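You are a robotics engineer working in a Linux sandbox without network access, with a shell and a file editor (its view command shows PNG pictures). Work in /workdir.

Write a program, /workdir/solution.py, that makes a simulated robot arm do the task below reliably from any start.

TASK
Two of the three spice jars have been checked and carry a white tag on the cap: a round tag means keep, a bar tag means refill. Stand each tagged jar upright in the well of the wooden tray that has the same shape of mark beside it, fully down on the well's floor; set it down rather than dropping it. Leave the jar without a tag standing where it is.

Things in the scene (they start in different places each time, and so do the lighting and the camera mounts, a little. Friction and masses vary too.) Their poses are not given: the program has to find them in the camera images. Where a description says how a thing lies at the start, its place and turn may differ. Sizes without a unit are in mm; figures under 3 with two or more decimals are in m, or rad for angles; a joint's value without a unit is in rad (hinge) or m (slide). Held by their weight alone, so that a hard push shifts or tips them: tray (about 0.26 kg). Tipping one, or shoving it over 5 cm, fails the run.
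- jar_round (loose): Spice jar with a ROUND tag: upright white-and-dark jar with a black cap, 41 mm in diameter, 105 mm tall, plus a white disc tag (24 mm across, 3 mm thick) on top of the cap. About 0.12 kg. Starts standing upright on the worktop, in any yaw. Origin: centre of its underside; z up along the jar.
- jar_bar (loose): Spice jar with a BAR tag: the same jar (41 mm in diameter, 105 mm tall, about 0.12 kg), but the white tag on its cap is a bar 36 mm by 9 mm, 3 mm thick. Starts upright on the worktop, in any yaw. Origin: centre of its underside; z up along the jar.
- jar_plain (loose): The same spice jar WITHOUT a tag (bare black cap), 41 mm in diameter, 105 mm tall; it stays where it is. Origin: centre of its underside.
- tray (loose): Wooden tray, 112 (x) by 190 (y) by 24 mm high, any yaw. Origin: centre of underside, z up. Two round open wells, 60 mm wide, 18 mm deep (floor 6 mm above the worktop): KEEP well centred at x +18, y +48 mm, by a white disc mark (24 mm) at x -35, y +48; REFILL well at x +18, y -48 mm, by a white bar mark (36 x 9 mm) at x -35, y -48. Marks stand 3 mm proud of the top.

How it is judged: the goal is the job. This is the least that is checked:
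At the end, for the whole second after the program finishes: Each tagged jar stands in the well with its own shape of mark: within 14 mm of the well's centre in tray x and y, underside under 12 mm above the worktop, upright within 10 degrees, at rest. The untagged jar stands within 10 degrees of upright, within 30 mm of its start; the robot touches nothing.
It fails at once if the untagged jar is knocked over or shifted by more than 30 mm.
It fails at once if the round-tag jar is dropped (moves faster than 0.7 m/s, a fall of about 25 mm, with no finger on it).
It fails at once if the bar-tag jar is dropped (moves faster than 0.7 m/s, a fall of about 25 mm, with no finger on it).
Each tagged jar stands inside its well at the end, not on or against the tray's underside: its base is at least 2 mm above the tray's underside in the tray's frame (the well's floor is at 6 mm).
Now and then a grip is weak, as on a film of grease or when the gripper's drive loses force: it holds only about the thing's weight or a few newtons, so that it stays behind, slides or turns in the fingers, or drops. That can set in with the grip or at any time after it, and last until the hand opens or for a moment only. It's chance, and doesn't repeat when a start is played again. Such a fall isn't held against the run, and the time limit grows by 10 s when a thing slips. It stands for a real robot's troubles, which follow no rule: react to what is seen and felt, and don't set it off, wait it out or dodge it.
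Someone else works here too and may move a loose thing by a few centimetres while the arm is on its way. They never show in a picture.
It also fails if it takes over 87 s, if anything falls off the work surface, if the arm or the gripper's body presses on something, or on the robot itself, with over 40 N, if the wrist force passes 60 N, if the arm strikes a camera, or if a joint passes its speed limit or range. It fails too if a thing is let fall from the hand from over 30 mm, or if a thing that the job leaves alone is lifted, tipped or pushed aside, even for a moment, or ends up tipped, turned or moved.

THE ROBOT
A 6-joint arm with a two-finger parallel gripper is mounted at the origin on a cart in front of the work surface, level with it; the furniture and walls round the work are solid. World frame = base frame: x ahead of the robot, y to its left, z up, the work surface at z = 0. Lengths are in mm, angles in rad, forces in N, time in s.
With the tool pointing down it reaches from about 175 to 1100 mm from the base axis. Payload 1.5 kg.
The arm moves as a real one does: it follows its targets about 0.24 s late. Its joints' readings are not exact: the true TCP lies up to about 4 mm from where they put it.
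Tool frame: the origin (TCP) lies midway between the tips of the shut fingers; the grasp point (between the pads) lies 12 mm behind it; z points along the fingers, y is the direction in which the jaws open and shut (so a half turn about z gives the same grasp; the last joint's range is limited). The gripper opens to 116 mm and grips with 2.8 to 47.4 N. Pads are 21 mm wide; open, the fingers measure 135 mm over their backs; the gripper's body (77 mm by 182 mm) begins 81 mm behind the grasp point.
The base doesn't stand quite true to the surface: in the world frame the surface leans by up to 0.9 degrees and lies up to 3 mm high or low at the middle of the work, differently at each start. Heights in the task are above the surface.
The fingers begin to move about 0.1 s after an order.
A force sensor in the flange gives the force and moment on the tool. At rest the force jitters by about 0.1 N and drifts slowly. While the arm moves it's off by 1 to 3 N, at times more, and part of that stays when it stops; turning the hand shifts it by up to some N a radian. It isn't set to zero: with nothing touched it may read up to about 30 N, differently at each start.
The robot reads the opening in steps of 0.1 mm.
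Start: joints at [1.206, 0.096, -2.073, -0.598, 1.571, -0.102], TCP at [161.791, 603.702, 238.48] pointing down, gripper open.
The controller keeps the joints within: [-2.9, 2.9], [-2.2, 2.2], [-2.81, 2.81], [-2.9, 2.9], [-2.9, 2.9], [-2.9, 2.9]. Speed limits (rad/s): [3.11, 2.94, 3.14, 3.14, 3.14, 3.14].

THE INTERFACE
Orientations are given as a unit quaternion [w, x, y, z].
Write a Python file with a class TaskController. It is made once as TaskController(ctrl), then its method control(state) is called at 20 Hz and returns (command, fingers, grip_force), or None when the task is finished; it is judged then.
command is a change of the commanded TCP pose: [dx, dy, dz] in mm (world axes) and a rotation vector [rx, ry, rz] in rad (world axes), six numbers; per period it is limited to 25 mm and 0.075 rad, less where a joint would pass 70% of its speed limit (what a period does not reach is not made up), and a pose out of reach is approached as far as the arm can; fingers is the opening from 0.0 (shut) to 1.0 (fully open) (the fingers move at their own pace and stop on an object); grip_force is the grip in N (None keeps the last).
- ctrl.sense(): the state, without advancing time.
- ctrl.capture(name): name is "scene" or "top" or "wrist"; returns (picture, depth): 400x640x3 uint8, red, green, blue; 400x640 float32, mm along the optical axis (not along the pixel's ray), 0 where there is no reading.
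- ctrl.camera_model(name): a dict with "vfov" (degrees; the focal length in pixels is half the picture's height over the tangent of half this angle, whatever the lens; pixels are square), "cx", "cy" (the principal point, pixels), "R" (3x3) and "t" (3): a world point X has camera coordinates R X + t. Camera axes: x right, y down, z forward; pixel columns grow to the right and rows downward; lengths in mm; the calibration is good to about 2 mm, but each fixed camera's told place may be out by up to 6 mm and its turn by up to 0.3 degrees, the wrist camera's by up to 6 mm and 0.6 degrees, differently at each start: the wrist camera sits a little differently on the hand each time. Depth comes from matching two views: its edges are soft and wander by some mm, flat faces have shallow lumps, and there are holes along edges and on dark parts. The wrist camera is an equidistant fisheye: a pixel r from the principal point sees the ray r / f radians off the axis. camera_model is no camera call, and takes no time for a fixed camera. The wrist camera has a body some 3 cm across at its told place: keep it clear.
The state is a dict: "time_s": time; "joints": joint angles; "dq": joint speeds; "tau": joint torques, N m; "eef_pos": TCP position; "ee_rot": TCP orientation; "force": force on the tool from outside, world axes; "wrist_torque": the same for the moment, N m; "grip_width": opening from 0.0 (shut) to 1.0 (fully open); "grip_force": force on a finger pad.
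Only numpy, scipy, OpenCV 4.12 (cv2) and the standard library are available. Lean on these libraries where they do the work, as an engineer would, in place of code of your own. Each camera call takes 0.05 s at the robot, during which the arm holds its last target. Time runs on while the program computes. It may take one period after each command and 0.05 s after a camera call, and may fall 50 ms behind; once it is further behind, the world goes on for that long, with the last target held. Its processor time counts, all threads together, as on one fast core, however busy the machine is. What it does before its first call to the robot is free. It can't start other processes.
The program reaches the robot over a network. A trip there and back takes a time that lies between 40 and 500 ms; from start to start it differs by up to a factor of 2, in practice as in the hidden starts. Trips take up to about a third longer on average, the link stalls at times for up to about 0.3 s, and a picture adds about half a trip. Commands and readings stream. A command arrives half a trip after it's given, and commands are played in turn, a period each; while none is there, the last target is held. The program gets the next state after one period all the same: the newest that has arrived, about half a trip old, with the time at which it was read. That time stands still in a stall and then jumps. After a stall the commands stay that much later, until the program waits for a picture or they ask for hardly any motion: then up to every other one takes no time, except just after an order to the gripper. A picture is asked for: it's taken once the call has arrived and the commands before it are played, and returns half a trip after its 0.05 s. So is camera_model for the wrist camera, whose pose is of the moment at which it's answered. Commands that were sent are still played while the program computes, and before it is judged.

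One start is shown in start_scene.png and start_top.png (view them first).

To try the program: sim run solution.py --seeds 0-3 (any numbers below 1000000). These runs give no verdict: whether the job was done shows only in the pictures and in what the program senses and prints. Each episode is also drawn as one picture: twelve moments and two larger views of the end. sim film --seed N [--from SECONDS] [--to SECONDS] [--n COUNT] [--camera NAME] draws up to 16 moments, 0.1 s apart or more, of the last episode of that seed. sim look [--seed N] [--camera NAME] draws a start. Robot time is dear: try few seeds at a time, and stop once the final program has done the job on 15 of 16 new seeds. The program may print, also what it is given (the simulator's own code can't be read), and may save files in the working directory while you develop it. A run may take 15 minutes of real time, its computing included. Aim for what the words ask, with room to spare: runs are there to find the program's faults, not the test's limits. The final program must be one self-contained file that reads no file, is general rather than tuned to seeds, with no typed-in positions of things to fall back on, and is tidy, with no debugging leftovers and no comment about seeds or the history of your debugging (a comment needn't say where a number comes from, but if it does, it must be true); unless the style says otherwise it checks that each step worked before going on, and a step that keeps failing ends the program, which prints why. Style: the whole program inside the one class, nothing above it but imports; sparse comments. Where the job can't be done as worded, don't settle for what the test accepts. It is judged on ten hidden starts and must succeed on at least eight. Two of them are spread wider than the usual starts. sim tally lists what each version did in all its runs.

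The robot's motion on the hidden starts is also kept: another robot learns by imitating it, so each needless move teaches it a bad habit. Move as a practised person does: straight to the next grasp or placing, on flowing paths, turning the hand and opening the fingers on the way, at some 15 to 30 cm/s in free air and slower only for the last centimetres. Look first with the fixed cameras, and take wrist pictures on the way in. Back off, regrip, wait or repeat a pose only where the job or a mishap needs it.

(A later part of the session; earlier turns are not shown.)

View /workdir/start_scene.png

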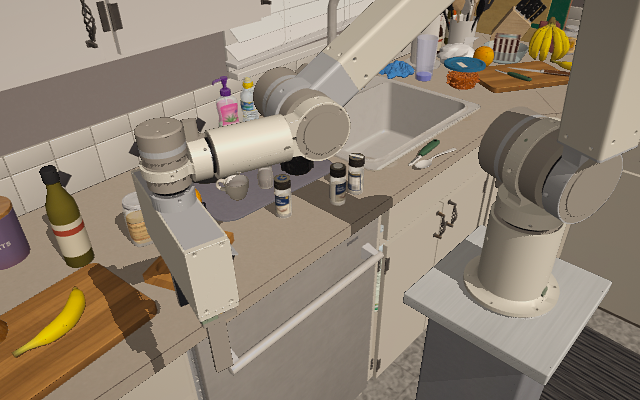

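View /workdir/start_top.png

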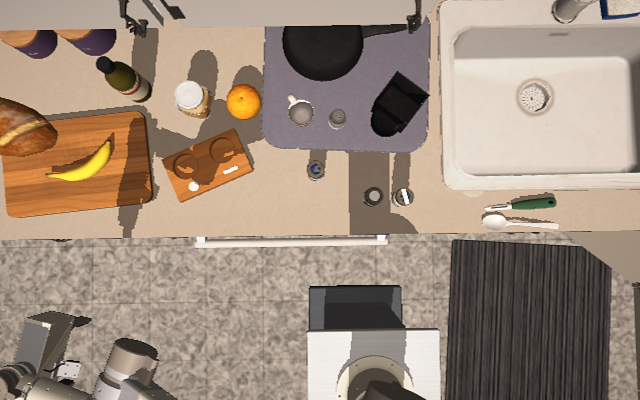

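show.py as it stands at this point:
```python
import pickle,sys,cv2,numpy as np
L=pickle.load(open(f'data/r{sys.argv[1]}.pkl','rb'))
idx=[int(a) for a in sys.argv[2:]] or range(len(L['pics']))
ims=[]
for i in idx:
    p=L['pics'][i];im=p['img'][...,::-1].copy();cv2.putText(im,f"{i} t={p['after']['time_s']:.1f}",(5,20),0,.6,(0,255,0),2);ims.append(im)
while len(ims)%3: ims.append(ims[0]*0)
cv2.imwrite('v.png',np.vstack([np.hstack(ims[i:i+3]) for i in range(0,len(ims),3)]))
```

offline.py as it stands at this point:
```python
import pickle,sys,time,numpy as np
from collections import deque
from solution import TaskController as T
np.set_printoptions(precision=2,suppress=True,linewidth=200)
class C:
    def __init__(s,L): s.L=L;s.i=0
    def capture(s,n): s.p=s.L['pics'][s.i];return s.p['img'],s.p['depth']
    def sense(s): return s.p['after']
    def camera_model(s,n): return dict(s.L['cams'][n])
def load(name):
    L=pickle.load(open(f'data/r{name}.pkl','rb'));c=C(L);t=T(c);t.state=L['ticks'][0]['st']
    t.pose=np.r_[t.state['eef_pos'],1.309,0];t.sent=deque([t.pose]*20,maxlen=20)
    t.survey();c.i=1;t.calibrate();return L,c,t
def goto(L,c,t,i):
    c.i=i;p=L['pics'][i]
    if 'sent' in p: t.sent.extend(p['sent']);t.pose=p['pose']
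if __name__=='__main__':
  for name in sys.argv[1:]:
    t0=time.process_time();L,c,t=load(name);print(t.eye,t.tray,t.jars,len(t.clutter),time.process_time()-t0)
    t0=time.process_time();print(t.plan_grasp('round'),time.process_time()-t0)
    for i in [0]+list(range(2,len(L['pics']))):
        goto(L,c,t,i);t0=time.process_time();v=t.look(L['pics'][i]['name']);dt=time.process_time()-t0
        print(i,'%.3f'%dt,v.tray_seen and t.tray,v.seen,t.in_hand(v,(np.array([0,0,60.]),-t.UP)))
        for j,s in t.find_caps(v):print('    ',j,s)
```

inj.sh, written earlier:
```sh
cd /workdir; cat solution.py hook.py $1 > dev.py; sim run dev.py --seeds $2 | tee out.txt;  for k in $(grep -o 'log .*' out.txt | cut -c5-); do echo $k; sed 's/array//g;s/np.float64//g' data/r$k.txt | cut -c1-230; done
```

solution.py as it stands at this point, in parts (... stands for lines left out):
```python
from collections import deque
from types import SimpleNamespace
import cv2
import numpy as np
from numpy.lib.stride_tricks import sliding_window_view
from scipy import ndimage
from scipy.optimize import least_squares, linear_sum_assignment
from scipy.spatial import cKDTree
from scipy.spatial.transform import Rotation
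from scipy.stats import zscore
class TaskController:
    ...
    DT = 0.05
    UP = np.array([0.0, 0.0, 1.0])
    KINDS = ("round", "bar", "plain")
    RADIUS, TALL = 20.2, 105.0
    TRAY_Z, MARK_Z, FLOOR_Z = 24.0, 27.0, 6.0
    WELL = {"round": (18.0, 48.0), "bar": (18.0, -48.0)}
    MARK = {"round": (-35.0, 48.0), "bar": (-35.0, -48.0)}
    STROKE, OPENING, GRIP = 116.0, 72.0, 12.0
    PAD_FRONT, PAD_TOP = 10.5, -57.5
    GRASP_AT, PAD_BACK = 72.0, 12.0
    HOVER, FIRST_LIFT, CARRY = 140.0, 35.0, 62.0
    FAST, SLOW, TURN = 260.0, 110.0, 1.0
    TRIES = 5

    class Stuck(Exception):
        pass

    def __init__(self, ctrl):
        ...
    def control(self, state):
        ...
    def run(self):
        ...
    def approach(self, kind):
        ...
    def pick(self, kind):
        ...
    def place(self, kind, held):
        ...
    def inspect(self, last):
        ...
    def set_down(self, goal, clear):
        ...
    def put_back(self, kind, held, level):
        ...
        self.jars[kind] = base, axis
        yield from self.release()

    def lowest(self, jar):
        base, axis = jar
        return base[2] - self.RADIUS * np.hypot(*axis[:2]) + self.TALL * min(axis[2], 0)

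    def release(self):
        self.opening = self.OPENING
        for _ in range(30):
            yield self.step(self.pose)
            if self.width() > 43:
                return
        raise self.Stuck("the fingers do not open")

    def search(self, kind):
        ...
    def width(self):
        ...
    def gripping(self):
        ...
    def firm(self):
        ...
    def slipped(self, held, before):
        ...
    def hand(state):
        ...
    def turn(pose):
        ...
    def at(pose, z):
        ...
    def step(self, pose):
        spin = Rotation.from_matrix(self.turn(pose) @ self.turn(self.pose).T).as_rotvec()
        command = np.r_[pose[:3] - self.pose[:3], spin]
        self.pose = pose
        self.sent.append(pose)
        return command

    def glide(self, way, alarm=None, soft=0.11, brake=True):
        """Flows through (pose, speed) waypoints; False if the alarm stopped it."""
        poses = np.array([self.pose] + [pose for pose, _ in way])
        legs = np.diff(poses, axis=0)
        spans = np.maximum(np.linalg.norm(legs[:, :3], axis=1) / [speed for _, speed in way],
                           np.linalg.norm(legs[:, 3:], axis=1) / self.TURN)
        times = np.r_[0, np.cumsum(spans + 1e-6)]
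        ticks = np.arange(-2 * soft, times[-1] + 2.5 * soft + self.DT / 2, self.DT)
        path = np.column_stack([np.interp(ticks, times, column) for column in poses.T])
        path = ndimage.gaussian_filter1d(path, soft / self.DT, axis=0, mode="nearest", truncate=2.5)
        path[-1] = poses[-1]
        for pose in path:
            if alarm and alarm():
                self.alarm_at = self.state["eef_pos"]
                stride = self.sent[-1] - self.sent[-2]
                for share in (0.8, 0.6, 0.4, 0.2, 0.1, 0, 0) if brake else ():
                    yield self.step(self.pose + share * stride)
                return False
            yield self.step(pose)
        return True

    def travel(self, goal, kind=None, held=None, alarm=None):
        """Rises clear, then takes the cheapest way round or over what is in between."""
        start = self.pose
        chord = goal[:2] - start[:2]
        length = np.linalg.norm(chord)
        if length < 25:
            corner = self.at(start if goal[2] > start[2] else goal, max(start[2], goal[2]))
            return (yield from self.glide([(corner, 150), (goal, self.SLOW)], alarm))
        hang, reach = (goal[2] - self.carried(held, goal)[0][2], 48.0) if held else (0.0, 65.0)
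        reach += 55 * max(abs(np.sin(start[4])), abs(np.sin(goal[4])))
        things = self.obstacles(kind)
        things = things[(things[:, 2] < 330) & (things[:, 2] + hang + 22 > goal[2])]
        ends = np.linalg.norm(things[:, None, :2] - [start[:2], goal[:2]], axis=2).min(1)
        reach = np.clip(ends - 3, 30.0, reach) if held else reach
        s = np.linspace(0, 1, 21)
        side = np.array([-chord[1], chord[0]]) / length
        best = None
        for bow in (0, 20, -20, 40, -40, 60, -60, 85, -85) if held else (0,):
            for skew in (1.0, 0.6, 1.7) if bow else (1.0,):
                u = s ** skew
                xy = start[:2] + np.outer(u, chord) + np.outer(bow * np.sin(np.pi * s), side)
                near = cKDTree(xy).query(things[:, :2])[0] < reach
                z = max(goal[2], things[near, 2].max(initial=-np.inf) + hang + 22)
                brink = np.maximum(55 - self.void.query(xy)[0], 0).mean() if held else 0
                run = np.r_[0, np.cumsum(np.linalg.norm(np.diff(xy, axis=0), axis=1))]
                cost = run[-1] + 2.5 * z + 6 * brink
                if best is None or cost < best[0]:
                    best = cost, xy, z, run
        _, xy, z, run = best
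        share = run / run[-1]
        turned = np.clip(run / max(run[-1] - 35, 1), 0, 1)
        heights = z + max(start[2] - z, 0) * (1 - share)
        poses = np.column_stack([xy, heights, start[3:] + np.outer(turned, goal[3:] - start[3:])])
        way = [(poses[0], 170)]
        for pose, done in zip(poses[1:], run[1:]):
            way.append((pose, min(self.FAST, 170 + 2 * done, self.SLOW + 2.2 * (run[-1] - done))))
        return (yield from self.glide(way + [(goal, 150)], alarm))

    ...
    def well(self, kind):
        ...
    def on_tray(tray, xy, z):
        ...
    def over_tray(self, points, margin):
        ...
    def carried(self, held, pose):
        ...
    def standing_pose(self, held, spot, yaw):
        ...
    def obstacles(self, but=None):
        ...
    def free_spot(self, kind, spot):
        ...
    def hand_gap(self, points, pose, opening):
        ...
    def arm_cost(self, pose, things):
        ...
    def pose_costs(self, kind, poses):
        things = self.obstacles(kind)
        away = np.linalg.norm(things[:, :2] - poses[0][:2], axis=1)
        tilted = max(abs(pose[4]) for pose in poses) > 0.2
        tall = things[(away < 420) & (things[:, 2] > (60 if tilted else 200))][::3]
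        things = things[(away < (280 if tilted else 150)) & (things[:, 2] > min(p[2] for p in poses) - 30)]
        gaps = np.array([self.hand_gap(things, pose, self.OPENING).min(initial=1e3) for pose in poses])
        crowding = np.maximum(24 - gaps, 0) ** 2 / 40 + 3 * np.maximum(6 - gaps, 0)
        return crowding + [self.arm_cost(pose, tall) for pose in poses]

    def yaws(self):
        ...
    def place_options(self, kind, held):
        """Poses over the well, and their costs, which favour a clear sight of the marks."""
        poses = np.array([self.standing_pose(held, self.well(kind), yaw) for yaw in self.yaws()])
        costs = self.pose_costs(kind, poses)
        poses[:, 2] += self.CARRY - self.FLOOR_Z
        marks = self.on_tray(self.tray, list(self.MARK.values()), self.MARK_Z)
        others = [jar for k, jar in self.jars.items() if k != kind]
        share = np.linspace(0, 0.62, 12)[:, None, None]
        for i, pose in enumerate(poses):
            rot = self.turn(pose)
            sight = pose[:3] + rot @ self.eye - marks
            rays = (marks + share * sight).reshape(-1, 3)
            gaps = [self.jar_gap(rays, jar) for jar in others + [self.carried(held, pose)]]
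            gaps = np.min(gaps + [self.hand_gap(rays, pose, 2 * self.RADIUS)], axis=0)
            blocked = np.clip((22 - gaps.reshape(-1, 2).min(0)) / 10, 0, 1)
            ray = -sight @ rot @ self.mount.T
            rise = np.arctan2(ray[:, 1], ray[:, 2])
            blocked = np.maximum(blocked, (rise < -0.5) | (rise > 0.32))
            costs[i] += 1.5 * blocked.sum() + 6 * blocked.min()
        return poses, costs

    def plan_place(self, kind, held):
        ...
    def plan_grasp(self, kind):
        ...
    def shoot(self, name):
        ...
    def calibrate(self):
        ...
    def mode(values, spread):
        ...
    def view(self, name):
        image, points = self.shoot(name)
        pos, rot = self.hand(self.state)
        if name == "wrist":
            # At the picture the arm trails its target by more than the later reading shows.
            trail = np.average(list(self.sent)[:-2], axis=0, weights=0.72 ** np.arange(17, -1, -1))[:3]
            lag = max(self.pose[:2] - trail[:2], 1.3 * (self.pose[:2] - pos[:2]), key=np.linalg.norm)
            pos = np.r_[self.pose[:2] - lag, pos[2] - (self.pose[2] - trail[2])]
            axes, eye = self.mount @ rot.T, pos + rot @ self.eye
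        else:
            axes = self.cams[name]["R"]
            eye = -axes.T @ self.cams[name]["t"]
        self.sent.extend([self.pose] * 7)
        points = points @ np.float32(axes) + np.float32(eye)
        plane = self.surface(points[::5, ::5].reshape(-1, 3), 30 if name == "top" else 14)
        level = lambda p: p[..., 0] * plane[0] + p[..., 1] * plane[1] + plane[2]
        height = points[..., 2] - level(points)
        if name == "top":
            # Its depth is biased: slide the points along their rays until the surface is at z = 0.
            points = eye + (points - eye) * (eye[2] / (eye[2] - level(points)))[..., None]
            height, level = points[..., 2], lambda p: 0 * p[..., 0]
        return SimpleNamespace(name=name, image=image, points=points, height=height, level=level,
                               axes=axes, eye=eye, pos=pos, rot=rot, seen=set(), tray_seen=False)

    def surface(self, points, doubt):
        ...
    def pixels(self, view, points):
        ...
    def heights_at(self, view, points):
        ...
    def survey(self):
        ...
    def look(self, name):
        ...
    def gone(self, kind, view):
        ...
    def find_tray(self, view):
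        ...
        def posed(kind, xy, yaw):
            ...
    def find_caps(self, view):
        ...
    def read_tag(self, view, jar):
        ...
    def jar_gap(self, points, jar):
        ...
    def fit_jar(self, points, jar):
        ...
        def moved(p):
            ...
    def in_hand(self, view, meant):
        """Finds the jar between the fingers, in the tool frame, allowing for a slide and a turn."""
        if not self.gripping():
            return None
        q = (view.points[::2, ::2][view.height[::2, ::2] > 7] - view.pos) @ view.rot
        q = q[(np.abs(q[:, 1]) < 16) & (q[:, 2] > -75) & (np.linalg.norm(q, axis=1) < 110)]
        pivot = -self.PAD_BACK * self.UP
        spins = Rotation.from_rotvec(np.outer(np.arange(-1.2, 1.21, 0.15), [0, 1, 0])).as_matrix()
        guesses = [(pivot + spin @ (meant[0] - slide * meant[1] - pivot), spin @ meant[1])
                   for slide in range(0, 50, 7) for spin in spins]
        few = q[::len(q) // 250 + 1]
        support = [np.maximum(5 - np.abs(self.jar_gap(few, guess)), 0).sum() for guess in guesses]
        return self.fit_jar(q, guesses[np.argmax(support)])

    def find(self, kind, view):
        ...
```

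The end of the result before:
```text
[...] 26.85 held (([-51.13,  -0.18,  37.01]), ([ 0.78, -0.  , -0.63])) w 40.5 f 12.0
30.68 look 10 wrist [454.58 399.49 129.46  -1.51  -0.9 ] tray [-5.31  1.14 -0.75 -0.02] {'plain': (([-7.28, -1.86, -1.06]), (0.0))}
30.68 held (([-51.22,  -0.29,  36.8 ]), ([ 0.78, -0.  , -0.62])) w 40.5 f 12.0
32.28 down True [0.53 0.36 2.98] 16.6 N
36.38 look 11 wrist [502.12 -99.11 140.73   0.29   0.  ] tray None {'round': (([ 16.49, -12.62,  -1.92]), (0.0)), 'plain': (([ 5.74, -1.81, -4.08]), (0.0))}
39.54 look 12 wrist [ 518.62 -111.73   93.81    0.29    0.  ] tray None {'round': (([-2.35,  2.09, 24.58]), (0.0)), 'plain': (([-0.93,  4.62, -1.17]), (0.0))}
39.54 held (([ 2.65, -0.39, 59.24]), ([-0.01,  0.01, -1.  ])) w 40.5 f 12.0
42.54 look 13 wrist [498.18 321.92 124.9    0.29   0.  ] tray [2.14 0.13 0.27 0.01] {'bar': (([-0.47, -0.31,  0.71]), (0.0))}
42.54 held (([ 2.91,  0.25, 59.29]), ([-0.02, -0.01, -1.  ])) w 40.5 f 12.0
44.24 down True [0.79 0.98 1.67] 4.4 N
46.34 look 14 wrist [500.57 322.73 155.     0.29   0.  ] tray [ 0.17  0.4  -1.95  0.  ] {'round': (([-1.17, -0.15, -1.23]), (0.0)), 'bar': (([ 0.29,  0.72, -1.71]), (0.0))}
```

```bash
cd /workdir; python3 show.py 1302_4846 5 6 7 8 11 12; sim film --seed 2 --from 21 --to 35 --n 16
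```

View /workdir/v.png

```text
picture: /workdir/pics/part_0_2.png
```

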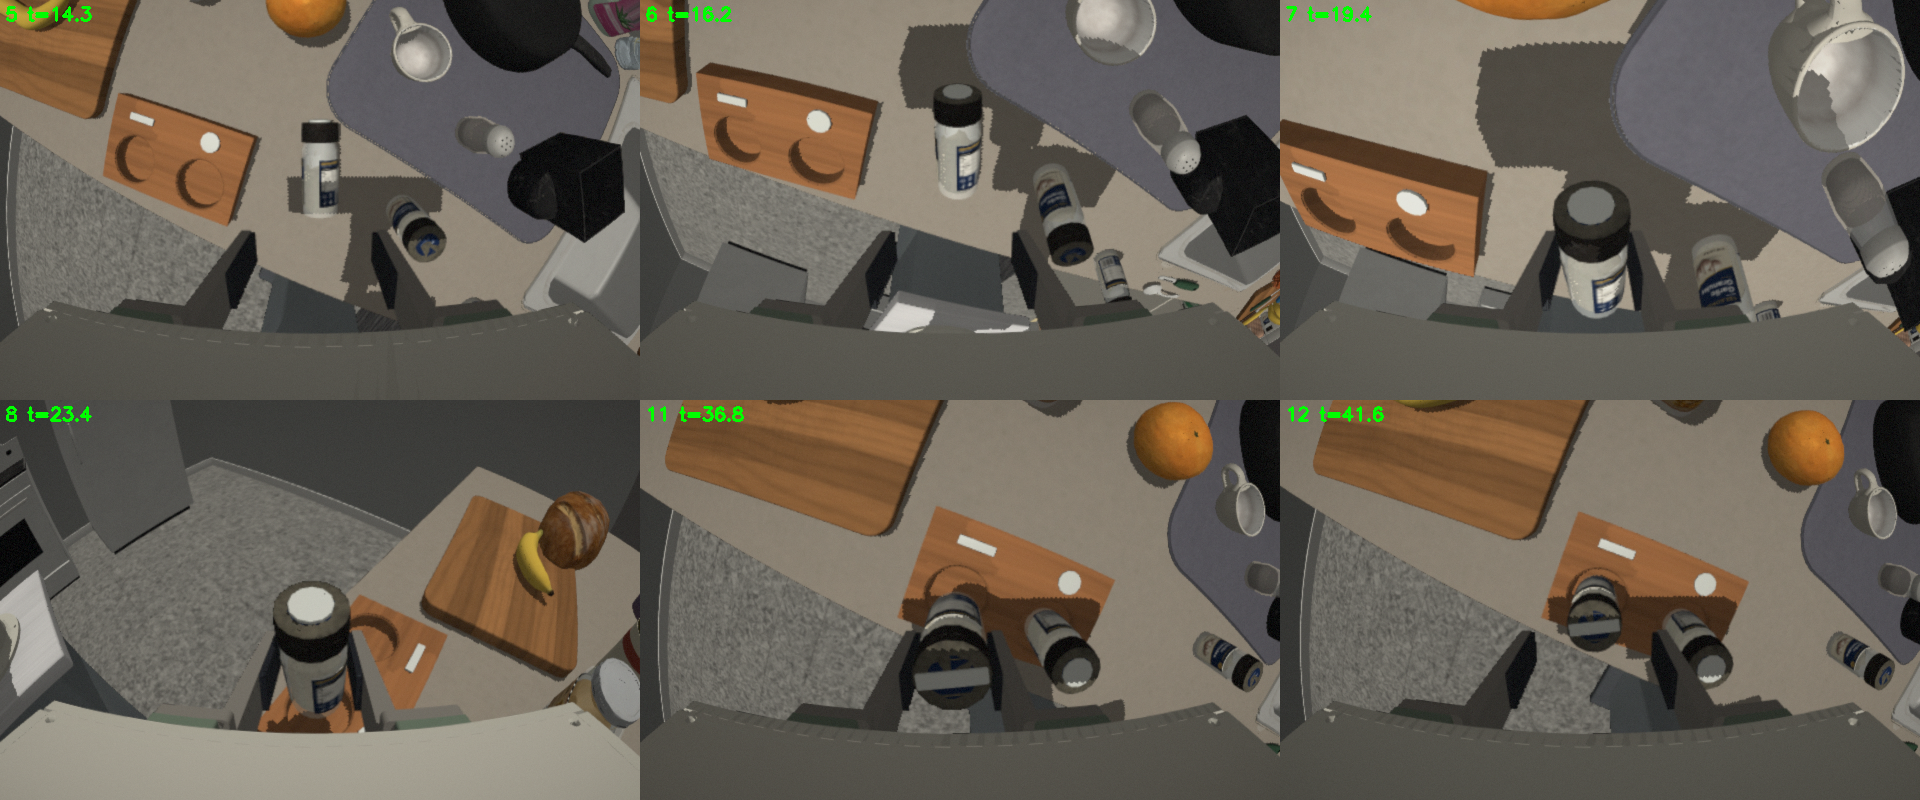

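View /workdir/pics/part_0_2.png

```bash
cd /workdir; export OMP_NUM_THREADS=1; python3 - <<'E'
from offline import *
for n in ('1302_4846','1225_4490','1329_4645'):
    L=pickle.load(open(f'data/r{n}.pkl','rb'));q=np.array([t['st']['joints'] for t in L['ticks']]);print(q.min(0),q.max(0))
E
sed -n 55,215p solution.py
```

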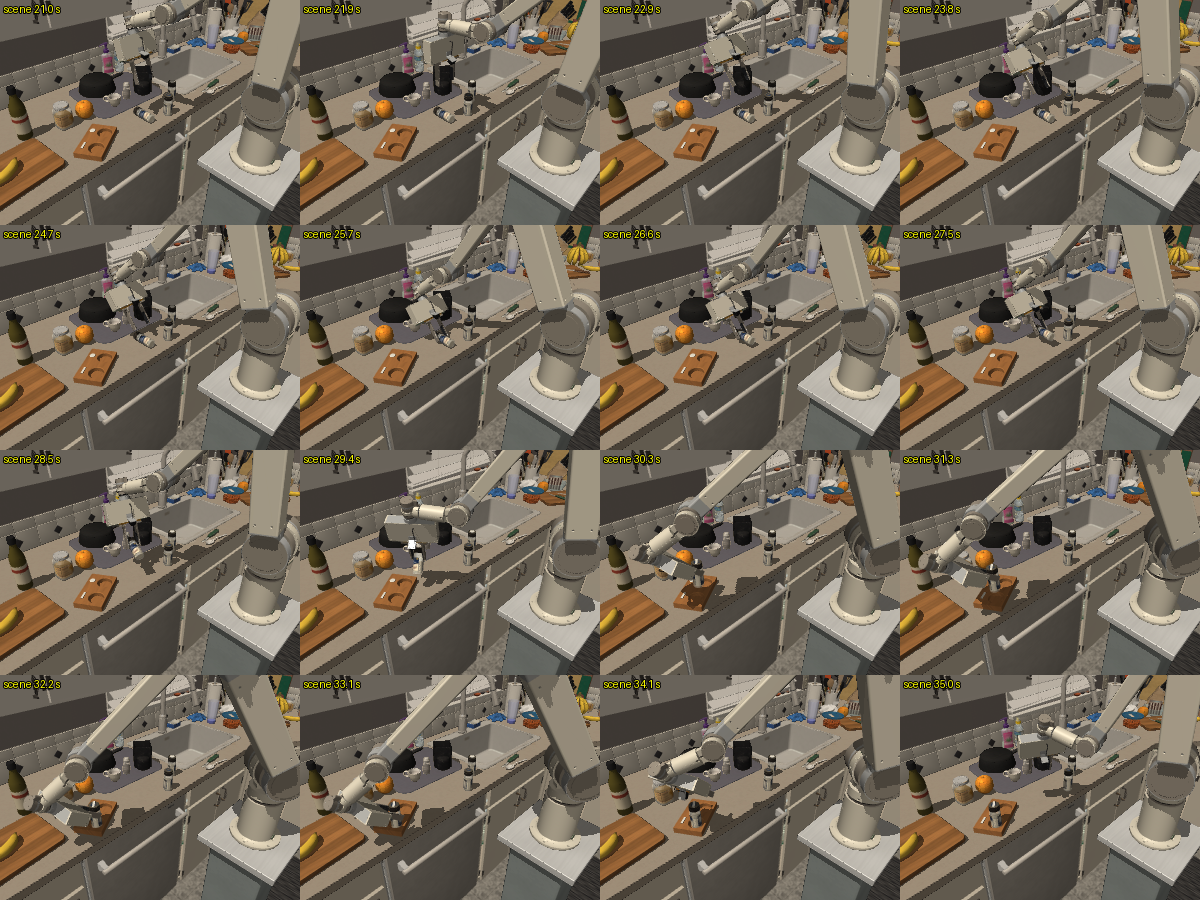

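```text
[-0.33 -0.26 -2.62 -1.14  1.46 -2.34] [ 1.21  0.56 -1.83 -0.02  2.41  0.21]
[-0.27 -0.27 -2.7  -2.3   1.02 -1.24] [ 1.21  0.78 -1.56  0.25  1.91 -0.1 ]
[-0.33 -0.12 -2.57 -1.35  0.91 -0.71] [ 1.21  0.57 -1.76  0.04  1.71  2.58]
        return None

    # The job

    def run(self):
        pos, rot = self.hand(self.state)
        self.pose = np.r_[pos, np.arctan2(rot[1, 0], rot[0, 0]), 0.0]
        self.home = self.pose.copy()
        self.sent = deque([self.pose] * 20, maxlen=20)
        self.survey()
        self.calibrate()
        tries = dict.fromkeys(self.WELL, 0)
        todo = list(self.WELL)
        while todo:
            kind = min(todo, key=lambda k: (-tries[k], np.linalg.norm(self.jars[k][0] - self.tray[:3])))
            tries[kind] += 1
            if tries[kind] > self.TRIES:
                raise self.Stuck(f"the {kind} jar is not in its well after {self.TRIES} tries")
            held = yield from self.pick(kind)
            if held and (yield from self.place(kind, held)):
                todo.remove(kind)
            if not todo:
                todo = yield from self.inspect(kind)

    def approach(self, kind):
        """Brings the hand over the jar for a close look; returns the grasp pose."""
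        goal = self.plan_grasp(kind)
        for _ in range(6):
            before = self.jars[kind]
            yield from self.travel(self.at(goal, max(self.HOVER, goal[2] + 80)))
            found = self.find(kind, self.look("wrist"))
            if not found:
                yield from self.search(kind)
            goal = self.plan_grasp(kind)
            base, axis = self.jars[kind]
            rolling = axis[2] < 0.5 and np.linalg.norm(np.cross(base - before[0], axis)[2]) > 8
            if found and not rolling and np.linalg.norm(goal[:2] - self.pose[:2]) < 60:
                return goal
        raise self.Stuck(f"no steady sight of the {kind} jar")

    def pick(self, kind):
        """Returns the lifted jar in the tool frame, or None."""
        self.opening = self.OPENING
        if self.astride:
            goal = self.at(self.pose, self.jars[kind][0][2] + self.GRASP_AT - self.PAD_BACK)
            way = [(goal, 80)]
        else:
            goal = yield from self.approach(kind)
            change = goal - self.pose
            aside = np.linalg.norm(change[:2]) > 10 or np.abs(change[3:]).max() > 0.15
            way = [(self.at(goal, self.pose[2] - (5 if aside else 25)), self.SLOW),
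                   (self.at(goal, goal[2] + 20), 150), (goal, 80)]
        self.astride = False
        rest = self.state["force"]
        if not (yield from self.glide(way, lambda: np.linalg.norm(self.state["force"] - rest) > 10, brake=False)):
            print(f"The fingers met something on the way to the {kind} jar.")
            yield from self.glide([(self.at(self.pose, goal[2] + 80), self.SLOW)])
            return None

        self.opening = 0.0
        for _ in range(40):
            yield self.step(self.pose)
            if self.firm() or self.width() < 30:
                break
        if not self.firm():
            print(f"No firm grip on the {kind} jar.")
            yield from self.release()
            return None

        rot = self.turn(goal)
        base, axis = self.jars[kind]
        meant = (base - goal[:3]) @ rot, axis @ rot
        yield from self.glide([(self.at(goal, goal[2] + self.FIRST_LIFT), 120)], soft=0.08)
        held = self.in_hand(self.look("wrist"), meant)
        if held is None or self.slipped(held, meant):
            print(f"The {kind} jar slipped on lifting.")
            if held is not None:
                yield from self.put_back(kind, held, self.lowest((base, axis)))
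            else:
                self.jars[kind] = base, axis
                yield from self.release()
            return None
        return held

    def place(self, kind, held):
        for _ in range(5):
            hover = self.plan_place(kind, held)
            firm = self.firm()
            alarm = (lambda: not self.firm()) if firm else (lambda: not self.gripping())
            arrived = yield from self.travel(hover, kind, held, alarm)
            view = self.look("wrist")
            before, held = held, self.in_hand(view, held)
            if held is None:
                print(f"The {kind} jar fell from the hand.")
                spot = self.pose if arrived else self.alarm_at
                self.jars[kind] = np.r_[spot[:2], 0.0], self.UP
                yield from self.search(kind)
                return False
            base = view.pos + view.rot @ held[0]
            if not arrived:
                if self.slipped(held, before) and self.free_spot(kind, base):
                    print(f"The {kind} jar is slipping; setting it down.")
                    yield from self.put_back(kind, held, view.level(base))
                    return False
                continue
            if not view.tray_seen:
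                yield from self.glide([(self.at(self.pose, self.pose[2] + 60), self.SLOW)])
                if not self.look("wrist").tray_seen:
                    self.look("top")
                continue
            well = self.well(kind)
            goal = self.standing_pose(held, well, self.pose[3])
            gap = base[2] - well[2] - (self.MARK_Z - self.FLOOR_Z)
            if np.linalg.norm(goal[:2] - self.pose[:2]) > 60 or gap < 3:
                continue
            if (yield from self.set_down(goal, min(gap, 12.0) + self.MARK_Z - self.FLOOR_Z)):
                self.jars[kind] = well, self.UP
                yield from self.release()
                return True
            print(f"The {kind} jar met the rim of its well.")
            yield from self.glide([(self.at(self.pose, hover[2]), self.SLOW)])
        raise self.Stuck(f"could not get the {kind} jar into its well")

    def inspect(self, last):
        """Returns the jars that do not stand in their wells."""
        yield from self.glide([(self.at(self.pose, max(self.pose[2], self.HOVER) + 15), self.SLOW)])
        view = self.look("wrist")
        wrong = []
        for kind in self.WELL:
            hidden = kind != last and not self.gone(kind, view)
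            if kind not in view.seen and not hidden and not self.find(kind, view):
                yield from self.search(kind)
            base, axis = self.jars[kind]
            off = base - self.well(kind)
            if np.hypot(*off[:2]) > 14 or off[2] > 9 or axis[2] < np.cos(np.radians(9)):
                print(f"The {kind} jar does not stand in its well.")
                wrong.append(kind)
        return wrong

    def set_down(self, goal, clear):
        """Lowers the jar until it bears on something; False if that comes too early."""
        rest = self.state["force"][2]
        push = lambda: self.state["force"][2] - rest
        above = lambda: self.state["eef_pos"][2] - goal[2]
        way = [(self.at(goal, goal[2] + clear), self.SLOW), (self.at(goal, goal[2] + 6), 80),
               (self.at(goal, goal[2] - 0.5), 30)]
        yield from self.glide(way, lambda: push() > 7, brake=False)
        for tick in range(50):
            if push() > (2.5 if above() < 2.5 else 7) or above() < -4:
                break
            yield self.step(self.at(self.pose, self.pose[2] - 0.25 * (tick > 10)))
        yield self.step(self.at(self.pose, self.state["eef_pos"][2]))
        return above() < 10

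    def put_back(self, kind, held, level):
        """Sets the jar down where it is, for a fresh grip."""
        drop = self.lowest(self.carried(held, self.pose)) - level
        if self.gripping() and drop > 2:
            yield from self.glide([(self.at(self.pose, self.pose[2] - drop), 80)], soft=0.08)
        base, axis = self.carried(held, self.pose)
        centred = np.linalg.norm(base[:2] - self.pose[:2]) < 6
```

```bash
cd /workdir; python3 - <<'E'
s=open('solution.py').read()
def R(a,b):
    global s
    assert s.count(a)==1,a
    s=s.replace(a,b)
R("""    HOVER, FIRST_LIFT, CARRY = 140.0, 35.0, 62.0
""","""    HOVER, CARRY = 140.0, 62.0
    LOW_LIFT = 35.0  # a jar that slides down this far is still between the fingers
""")
R("self.FIRST_LIFT","self.LOW_LIFT")
R("poses[:, 2] += self.CARRY - self.FLOOR_Z","poses[:, 2] += self.LOW_LIFT")
R("""            if held and (yield from self.place(kind, held)):
                todo.remove(kind)
""","""            if held:
                yield from self.place(kind, held)
            if self.seated(kind):
                todo.remove(kind)
""")
R("""                yield from self.search(kind)
                return False
""","""                yield from self.search(kind)
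                return
""")
R("""view.level(base))
                    return False
""","""view.level(base))
                    return
""")
R("""                yield from self.release()
                return True
""","""                yield from self.release()
                return
""")
R("""            print(f"The {kind} jar met the rim of its well.")
""","""            print(f"The {kind} jar did not go down into its well.")
""")
R("""            base, axis = self.jars[kind]
            off = base - self.well(kind)
            if np.hypot(*off[:2]) > 14 or off[2] > 9 or axis[2] < np.cos(np.radians(9)):
""","""            if not self.seated(kind):
""")
R("""    def set_down(self""","""    def seated(self, kind):
        base, axis = self.jars[kind]
        off = base - self.well(kind)
        return np.hypot(*off[:2]) < 13 and off[2] < 8 and axis[2] > np.cos(0.1)

    def set_down(self""")
R("self.HOVER) + 15), self.SLOW)])","self.HOVER) + 10), 170)])")
R("""        yield from self.glide(way, lambda: push() > 7, brake=False)
        for tick""","""        if not (yield from self.glide(way, lambda: push() > 7 or not self.gripping(), recoil=True)):
            return above() < 7
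        for tick""")
R("""        yield self.step(self.at(self.pose, self.state["eef_pos"][2]))
        return above() < 10
""","""        yield from self.recoil()
        return above() < 7
""")
R("""        way = [(self.at(goal, goal[2] + clear), self.SLOW), (self.at(goal, goal[2] + 6), 80),
""","""        way = [(self.at(goal, goal[2] + clear), 80), (self.at(goal, goal[2] + 6), 65),
""")
R("min(gap, 12.0) + self.MARK_Z","min(gap, 8.0) + self.MARK_Z")
R("""        rest = self.state["force"]
        if not (yield from self.glide(way, lambda: np.linalg.norm(self.state["force"] - rest) > 10, brake=False)):
""","""        rest = self.state["force"]
        bumped = lambda: np.linalg.norm(self.state["force"] - rest) > 10
        if not (yield from self.glide(way, bumped, recoil=True)):
""")
R("""            way = [(self.at(goal, self.pose[2] - (5 if aside else 25)), self.SLOW),
                   (self.at(goal, goal[2] + 20), 150), (goal, 80)]
""","""            tight = self.hand_gap(self.obstacles(kind), goal, self.OPENING).min() < 8
            self.opening = self.NARROW if tight else self.OPENING
            way = [(self.at(goal, self.pose[2] - (5 if aside else 25)), self.SLOW),
                   (self.at(goal, goal[2] + 20), 80 if tight else 150), (goal, 30 if tight else 80)]
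""")
R("STROKE, OPENING, GRIP = 116.0, 72.0, 12.0","STROKE, OPENING, NARROW, GRIP = 116.0, 72.0, 55.0, 12.0")
R("""        self.opening = self.OPENING
        if self.astride:
""","""        if self.astride:
""")
R("""        goal = self.plan_grasp(kind)
        for _ in range(6):
""","""        self.opening = self.OPENING
        goal = self.plan_grasp(kind)
        for _ in range(6):
""")
R("""    def release(self):
        self.opening = self.OPENING
        for _ in range(30):
""","""    def release(self):
        room = self.hand_gap(self.obstacles(kind), self.pose, self.OPENING).min()
        self.opening = self.OPENING if room > 8 else self.NARROW
        for _ in range(50):
""")
s=s.replace("def release(self):","def release(self, kind):").replace("self.release()","self.release(kind)")
R("for _ in range(40):","for _ in range(50):")
R("""            print(f"No firm grip on the {kind} jar.")
""","""            print(f"No firm grip on the {kind} jar.")
            self.astride = self.gripping() and goal[4] == 0
""")
R("""            yield from self.glide([(self.at(self.pose, self.pose[2] - drop), 80)], soft=0.08)
""","""            # Were the jar to slide out now, the shut fingers would come down on its cap.
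            speed = 35 if self.pose[2] - level > self.TALL and held[0][2] > 80 else 80
            way = [(self.at(self.pose, self.pose[2] - drop), speed)]
            yield from self.glide(way, lambda: not self.gripping(), soft=0.08, recoil=True)
""")
R("""    def glide(self, way, alarm=None, soft=0.11, brake=True):""","""    def recoil(self):
        \"\"\"Takes the target back up to where the hand was when it felt something.\"\"\"
        z = self.state["eef_pos"][2]
        while z - self.pose[2] > 0.1:
            yield self.step(self.at(self.pose, min(z, self.pose[2] + 15)))

    def brake(self):
        stride = self.sent[-1] - self.sent[-2]
        for share in (0.8, 0.6, 0.4, 0.2, 0.1, 0, 0):
            yield self.step(self.pose + share * stride)

    def glide(self, way, alarm=None, soft=0.11, recoil=False):""")
R("""                stride = self.sent[-1] - self.sent[-2]
                for share in (0.8, 0.6, 0.4, 0.2, 0.1, 0, 0) if brake else ():
                    yield self.step(self.pose + share * stride)
""","""                yield from self.recoil() if recoil else self.brake()
""")
R("np.linalg.norm(legs[:, 3:], axis=1) / self.TURN)","np.linalg.norm(legs[:, 3:] * [1, 1.6], axis=1) / self.TURN)")
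R("""        things = self.obstacles(kind)
        things = things[(things[:, 2] < 330) & (things[:, 2] + hang + 22 > goal[2])]
""","""        cruise = goal[2] + (self.CARRY - self.LOW_LIFT - self.FLOOR_Z if held else 10)
        solid = self.obstacles(kind)
        things = solid[(solid[:, 2] < 330) & (solid[:, 2] + hang + 22 > cruise)]
""")
R("z = max(goal[2], things[near","z = max(cruise, things[near")
R("""        way = [(poses[0], 170)]
""","""        # A leaning hand reaches out sideways: go higher if that gives its body more room.
        if max(abs(start[4]), abs(goal[4])) > 0.2:
            solid = solid[cKDTree(xy).query(solid[:, :2])[0] < 260]
            room = lambda rise: min(self.hand_gap(solid, self.at(pose, pose[2] + rise), self.OPENING).min(initial=20)
                                    for pose in poses[::2])
            poses[:, 2] += max((0, 30, 60, 90), key=room)
        way = [(poses[0], 170)]
""")
R("""        return (yield from self.glide(way + [(goal, 150)], alarm))""",
"""        if poses[-1, 2] > goal[2] + 45:
            way.append((self.at(goal, goal[2] + 25), 170))
        return (yield from self.glide(way + [(goal, 90)], alarm))""")
R("self.SLOW + 2.2 * (run[-1] - done)","130 + 2.2 * (run[-1] - done)")
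R("pos[2] - (self.pose[2] - trail[2])]","pos[2] - 0.75 * (self.pose[2] - trail[2])]")
R("return self.fit_jar(q, guesses[np.argmax(support)])","return self.fit_jar(q, guesses[np.argmax(support)]) or meant")
open('solution.py','w').write(s)
E
cat > inject_late.py <<'E'

_B2=TaskController
class TaskController(_B2):
    done=False;n=0
    def travel(s,goal,kind=None,held=None,alarm=None):
        g=super().travel(goal,kind,held,alarm)
        rng=np.random.default_rng(int(abs(s.home[0]+s.cams['top']['t'][0])*100)); d=rng.uniform(15,110); which=rng.integers(1,3)
        s.n+=bool(held)
        while True:
            try: c=next(g)
            except StopIteration as e: return e.value
            if held and s.n==which and not s.done and np.linalg.norm(s.pose[:2]-goal[:2])<d-30*(d>45): s.opening=46; s.done=True; print('INJECT',s.state['time_s'],d)
            yield c
E
bash inj.sh inject_late.py 14-18
```

```text
seed 14: ran (38.5 s, 0.55 s of it while the program computed)
  peaks (forces smoothed over 0.04 s; joint_speed as a share of its limit): {'wrist_N': 13.57, 'joint_speed': 0.28}
  printed:
    INJECT 8.15 60.43476685560384
    The bar jar fell from the hand.
    final {'round': array([1.21, 2.98, 0.58]), 'bar': array([-0.87, -0.07,  1.25])}
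    Both tagged jars stand in their wells.
    log 1343_4817
seed 15: ran (17.18 s, 0.12 s of it while the program computed)
  peaks (forces smoothed over 0.04 s; joint_speed as a share of its limit): {'wrist_N': 6.51, 'joint_speed': 0.22}
  printed:
    INJECT 9.6833 86.9270089991304
    The bar jar fell from the hand.
    Stopped: the bar jar is nowhere to be seen
    log 1289_4678
seed 16: ran (34.5 s, 0.31 s of it while the program computed)
  peaks (forces smoothed over 0.04 s; joint_speed as a share of its limit): {'wrist_N': 8.87, 'joint_speed': 0.3}; upsets: ['jar_round was moved 20 mm at 4.1 s']
  printed:
    INJECT 8.2833 33.927768640608605
    The bar jar fell from the hand.
    final {'round': array([1.95, 1.09, 0.73]), 'bar': array([1.46, 0.9 , 0.77])}
    Both tagged jars stand in their wells.
    log 1205_4616
seed 17: ran (35.66 s, 0.29 s of it while the program computed)
  peaks (forces smoothed over 0.04 s; joint_speed as a share of its limit): {'wrist_N': 12.77, 'joint_speed': 0.33}
  printed:
    INJECT 20.55 90.92430171778524
    The bar jar fell from the hand.
    final {'round': array([ 1.79, -0.34,  2.15]), 'bar': array([ 1.59, -0.87,  0.23])}
    Both tagged jars stand in their wells.
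    log 1322_4509
seed 18: stopped at 28.77 s: the force at the wrist passed 60 N (28.77 s, 0.23 s of it while the program computed)
  peaks (forces smoothed over 0.04 s; joint_speed as a share of its limit): {'wrist_N': 60.27, 'joint_speed': 0.25}; upsets: ['jar_round was moved 35 mm at 3.7 s']
  printed:
    INJECT 21.375 54.41443899433017
    The bar jar fell from the hand.
    The fingers met something on the way to the bar jar.
seed 14 drawn, picture: /workdir/pics/film_28_14.png
seed 15 drawn, picture: /workdir/pics/film_28_15.png
seed 16 drawn, picture: /workdir/pics/film_28_16.png
seed 17 drawn, picture: /workdir/pics/film_28_17.png
seed 18 drawn, picture: /workdir/pics/film_28_18.png
5 run
1343_4817
0.57 eye [  74.05    6.5  -179.18] tray [505.81 359.3    0.    -4.02] {'bar': ([532.05, 215.48,  -2.15]), 'plain': ([ 506.22, -103.44,   -0.97]), 'round': ([423.17,  -2.86,  -1.08])}
4.15 look 2 wrist [532.05 215.48 140.    -0.79   0.  ] tray [ 5.1  -7.94  1.02 -0.02] {'bar': (([ 2.95, -5.84,  5.39]), (0.0)), 'round': (([-3.26, -8.94,  4.42]), (0.0))}
7.05 look 3 wrist [534.99 209.64  98.24  -0.79   0.  ] tray [-2.55 -0.89 -0.31  0.04] {'bar': (([-3.87, -0.33, 24.01]), (0.0)), 'round': (([-2.37,  0.54,  0.03]), (0.0))}
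7.05 held (([ 1.58, -1.  , 61.24]), ([-0.02,  0.02, -1.  ])) w 40.5 f 12.0
9.10 look 4 wrist [531.16 398.58 110.06  -0.79   0.  ] tray [ 2.04  1.63  1.22 -0.02] {}
9.10 held None w 46.0 f 0.0
10.94 look 5 wrist [534.77 336.22 190.    -0.79   0.  ] tray [-0.01  0.49 -0.47  0.  ] {'round': (([1.1 , 1.09, 0.13]), (0.0))}
10.94 find bar False (([534.77, 336.22,   0.  ]), ([0., 0., 1.]))
11.22 look 6 top [534.77 336.22 190.    -0.79   0.  ] tray None {'round': (([0., 0., 0.]), (0.0)), 'plain': (([0., 0., 0.]), (0.0))}
11.22 find bar True (([623.23, 507.05,  21.61]), ([-0.97, -0.26, -0.02]))
13.78 look 7 wrist [566.84 492.08 140.     0.26  -0.49] tray [-1.26  0.78  0.02 -0.02] {}
13.78 find bar True (([626.89, 505.64,  24.05]), ([-0.95, -0.32, -0.02]))
17.68 look 8 wrist [571.67 486.86  50.13   0.33  -0.49] tray None {}
17.68 held (([54.3 , -0.38, 20.08]), ([-0.89,  0.  , -0.45])) w 40.5 f 12.0
22.34 look 9 wrist [531.79 402.85  99.97  -1.02   1.1 ] tray [-1.04 -3.13 -1.73  0.02] {}
22.34 held (([55.62, -0.46, 20.85]), ([-0.89,  0.  , -0.46])) w 40.5 f 12.0
23.73 down True [0.5  0.86 2.64] 11.3 N
27.52 look 10 wrist [418.65 -10.16 143.5   -1.02   0.  ] tray None {'round': (([-0.42,  0.31, -1.08]), (0.0)), 'plain': (([ 0.14, -7.53,  4.55]), (0.0))}
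30.47 look 11 wrist [418.22  -9.85  97.42  -1.02   0.  ] tray None {'round': (([-3.56,  0.71, 24.22]), (0.0)), 'plain': (([ 1.4 , -0.05,  1.13]), (0.0))}
30.47 held (([ 2.26,  0.47, 60.28]), ([-0.02, -0.  , -1.  ])) w 40.5 f 12.0
33.22 look 12 wrist [458.85 335.74 101.03  -1.02   0.  ] tray [ 1.91  1.55  2.48 -0.  ] {'bar': (([0.94, 1.26, 3.73]), (0.0))}
33.22 held (([ 1.83,  0.27, 60.73]), ([-0.02,  0.  , -1.  ])) w 40.5 f 12.0
35.42 down True [0.62 0.75 0.22] 4.9 N
37.07 look 13 wrist [460.77 336.96 150.    -1.02   0.  ] tray [ 0.65  0.36 -1.42 -0.  ] {'bar': (([ 0.94,  0.46, -1.42]), (0.0)), 'round': (([ 1.84,  3.4 , -0.84]), (0.0))}
1289_4678
0.54 eye [  70.76   13.23 -175.49] tray [536.01 383.47   0.    -2.86] {'round': ([514.27, -87.12,   0.29]), 'plain': ([507.46, 130.09,  -0.78]), 'bar': ([419.31, -54.22,  -0.2 ])}
4.54 look 2 wrist [419.31 -54.22 140.     0.41   0.  ] tray None {'plain': (([-0.18, -5.47, -0.37]), (0.0)), 'round': (([ 1.41, -8.81, -2.4 ]), (0.0)), 'bar': (([-3.32, -4.37, -1.38]), (0.0))}
7.58 look 3 wrist [415.99 -58.59  93.42   0.41   0.  ] tray None {'round': (([-0.01,  1.59, -1.04]), (0.0)), 'bar': (([-3.84,  2.05, 22.91]), (0.0))}
7.58 held (([ 0.84, -1.43, 61.97]), ([-0.01,  0.02, -1.  ])) w 40.5 f 12.0
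10.60 look 4 wrist [505.7  424.28 120.31   0.41   0.  ] tray [-1.54 -5.68  1.97 -0.  ] {'round': (([-5.1 ,  2.93,  1.99]), (0.0))}
10.60 held None w 46.0 f 0.0
12.47 look 5 wrist [477.84 339.42 190.     0.41   0.  ] tray [ 1.09 -0.01  1.43  0.  ] {'plain': (([-2.02,  1.06,  2.07]), (0.0)), 'round': (([ 6.42, -3.18,  0.45]), (0.0))}
12.47 find bar False (([477.84, 339.42,   0.  ]), ([0., 0., 1.]))
12.74 look 6 top [477.84 339.42 190.     0.41   0.  ] tray None {'plain': (([0., 0., 0.]), (0.0)), 'round': (([0., 0., 0.]), (0.0))}
12.74 find bar False (([477.84, 339.42,   0.  ]), ([0., 0., 1.]))
15.76 look 7 top [161.62 603.25 237.68   0.41   0.  ] tray [0. 0. 0. 0.] {'plain': (([0., 0., 0.]), (0.0)), 'round': (([0., 0., 0.]), (0.0))}
15.76 find bar False (([477.84, 339.42,   0.  ]), ([0., 0., 1.]))
1205_4616
0.52 eye [  74.41    8.78 -175.98] tray [515.25 383.25   0.    -0.95] {'bar': ([512.49,  81.27,  -2.77]), 'round': ([ 487.92, -152.39,    0.26]), 'plain': ([466.17,   7.14,   0.87])}
4.27 look 2 wrist [512.49  81.27 140.     1.31   0.  ] tray None {'plain': (([2.91, 5.63, 5.78]), (0.0)), 'bar': (([3.56, 2.57, 9.01]), (0.0))}
7.00 look 3 wrist [516.05  83.84 101.24   1.31   0.  ] tray None {'bar': (([-2.73,  0.85, 24.09]), (0.0))}
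7.00 held (([ 0.11,  0.32, 61.86]), ([-0., -0., -1.])) w 40.5 f 12.0
9.23 look 4 wrist [485.8  343.74 111.35   1.31   0.  ] tray [ 4.68  2.72  4.66 -0.  ] {'bar': (([-25.41, 217.29,  -0.68]), (0.0))}
9.23 held None w 46.0 f 0.0
11.06 look 5 wrist [495.21 279.82 190.     1.31   0.  ] tray [0.16 0.12 0.44 0.  ] {'bar': (([-8.03, 22.39, 30.16]), (0.0))}
12.23 look 6 wrist [487.18 302.21 170.16   1.31   0.  ] tray [-2.17 -2.06 -1.39 -0.  ] {'bar': (([-1.89, -1.93, -1.33]), (0.0))}
15.07 look 7 wrist [485.29 300.28 123.84   1.31   0.  ] tray [ 3.38  2.68  2.   -0.  ] {}
15.07 held (([ 0.63,  0.38, 61.49]), ([ 0., -0., -1.])) w 40.5 f 12.0
16.46 look 8 wrist [491.82 343.91 108.21   1.31   0.  ] tray [-1.3  -0.8  -0.28  0.  ] {}
16.46 held (([ 0.92,  0.6 , 61.51]), ([ 0.  , -0.01, -1.  ])) w 40.5 f 12.0
18.86 down True [ 0.45  0.82 -0.66] 4.7 N
22.68 look 9 wrist [ 487.92 -152.39  140.26    2.06    0.  ] tray None {'plain': (([-0.1 , -0.48, -1.48]), (0.0)), 'round': (([23.55, -2.04,  7.49]), (0.0))}
25.62 look 10 wrist [ 511.47 -154.43  102.74    2.06    0.  ] tray None {'round': (([-3.32,  3.61, 24.17]), (0.0))}
25.62 held (([ 1.39, -0.31, 61.15]), ([ 0.  ,  0.01, -1.  ])) w 40.5 f 12.0
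29.20 look 11 wrist [570.56 397.7  107.59   2.06   0.  ] tray [ 0.03  1.59 -0.24 -0.  ] {'bar': (([0.2 , 2.49, 0.12]), (0.0))}
29.20 held (([ 1.58, -0.56, 61.23]), ([ 0.  ,  0.01, -1.  ])) w 40.5 f 12.0
31.45 down True [0.57 0.74 0.19] 4.1 N
33.08 look 12 wrist [570.91 399.23 150.     2.06   0.  ] tray [-1.28 -0.86 -3.    0.  ] {'bar': (([ 0.01, -0.86, -2.59]), (0.0)), 'round': (([ 0.67,  0.23, -2.27]), (0.0))}
1322_4509
0.77 eye [  68.18    8.78 -176.06] tray [521.82 376.51   0.    -0.83] {'plain': ([482.29,  10.64,  -2.29]), 'round': ([436.91, 187.28,  -0.64]), 'bar': ([434.69, -83.27,  -0.52])}
4.28 look 2 wrist [436.91 187.28 140.     2.21   0.  ] tray [ 3.37 -5.55  3.9  -0.01] {'round': (([ 3.6 , -3.94,  3.05]), (0.0))}
7.38 look 3 wrist [440.51 183.35  97.41   2.21   0.  ] tray [ 4.04  1.19  5.01 -0.  ] {'round': (([-2.05, -0.51, 28.49]), (0.0))}
7.38 held (([ 0.77,  2.06, 58.61]), ([-0.01, -0.03, -1.  ])) w 40.5 f 12.0
9.87 look 4 wrist [575.73 389.07 108.52   2.21   0.  ] tray [-1.21  1.34 -1.36 -0.  ] {'round': (([255.16, 236.02, -15.75]), (0.0))}
9.87 held (([ 0.7 ,  2.  , 58.52]), ([-0.01, -0.02, -1.  ])) w 40.5 f 12.0
11.42 down True [0.81 0.79 1.92] 3.2 N
15.53 look 5 wrist [434.69 -83.27 140.     2.21   0.  ] tray None {'plain': (([ 7.79, -4.8 ,  2.65]), (0.0)), 'bar': (([ 3.6 , -5.08, -0.07]), (0.0))}
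18.60 look 6 wrist [438.29 -88.35  94.41   2.21   0.  ] tray None {'plain': (([ 0.8 , -0.63,  3.28]), (0.0)), 'bar': (([-1.48,  0.44, 27.71]), (0.0))}
18.60 held (([ 0.66,  0.59, 59.35]), ([-0.01, -0.01, -1.  ])) w 40.5 f 12.0
21.73 look 7 wrist [505.21 329.67 121.24   2.21   0.  ] tray [-1.14 -0.75 -1.68  0.  ] {'round': (([ 0.71, -0.54,  0.4 ]), (0.0)), 'bar': (([ 78.51, 374.68,   2.61]), (0.0))}
21.73 held None w 46.0 f 0.0
23.76 look 8 wrist [479.47 242.61 190.     2.21   0.  ] tray [1.8  0.33 1.29 0.  ] {'round': (([1.17, 1.22, 1.51]), (0.0)), 'bar': (([34.32, 49.08, 30.96]), (0.0))}
25.18 look 9 wrist [513.79 291.69 170.96   2.21   0.  ] tray [-0.84 -1.29  0.21 -0.  ] {'round': (([ 0.04, -2.54,  0.29]), (0.0)), 'bar': (([-0.99, -2.4 , -0.06]), (0.0))}
28.27 look 10 wrist [512.8  289.29 125.9    2.21   0.  ] tray [2.43 1.92 2.79 0.  ] {'round': (([1.56, 1.56, 2.68]), (0.0))}
28.27 held (([ 2.25,  1.53, 61.26]), ([-0.01, -0.02, -1.  ])) w 40.5 f 12.0
29.82 look 11 wrist [506.78 325.47 112.41   2.21   0.  ] tray [-2.58 -1.96 -2.28 -0.  ] {'round': (([-2.37, -1.89, -2.64]), (0.0))}
29.82 held (([ 2.47,  1.16, 61.38]), ([-0.02, -0.01, -1.  ])) w 40.5 f 12.0
32.25 down True [ 0.18  1.13 -0.38] 3.7 N
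34.14 look 12 wrist [504.58 323.59 150.     2.21   0.  ] tray [ 0.04  0.8  -1.72  0.  ] {'round': (([ 0.35,  1.  , -1.48]), (0.0)), 'bar': (([ 1.74, -0.13, -1.49]), (0.0))}
```

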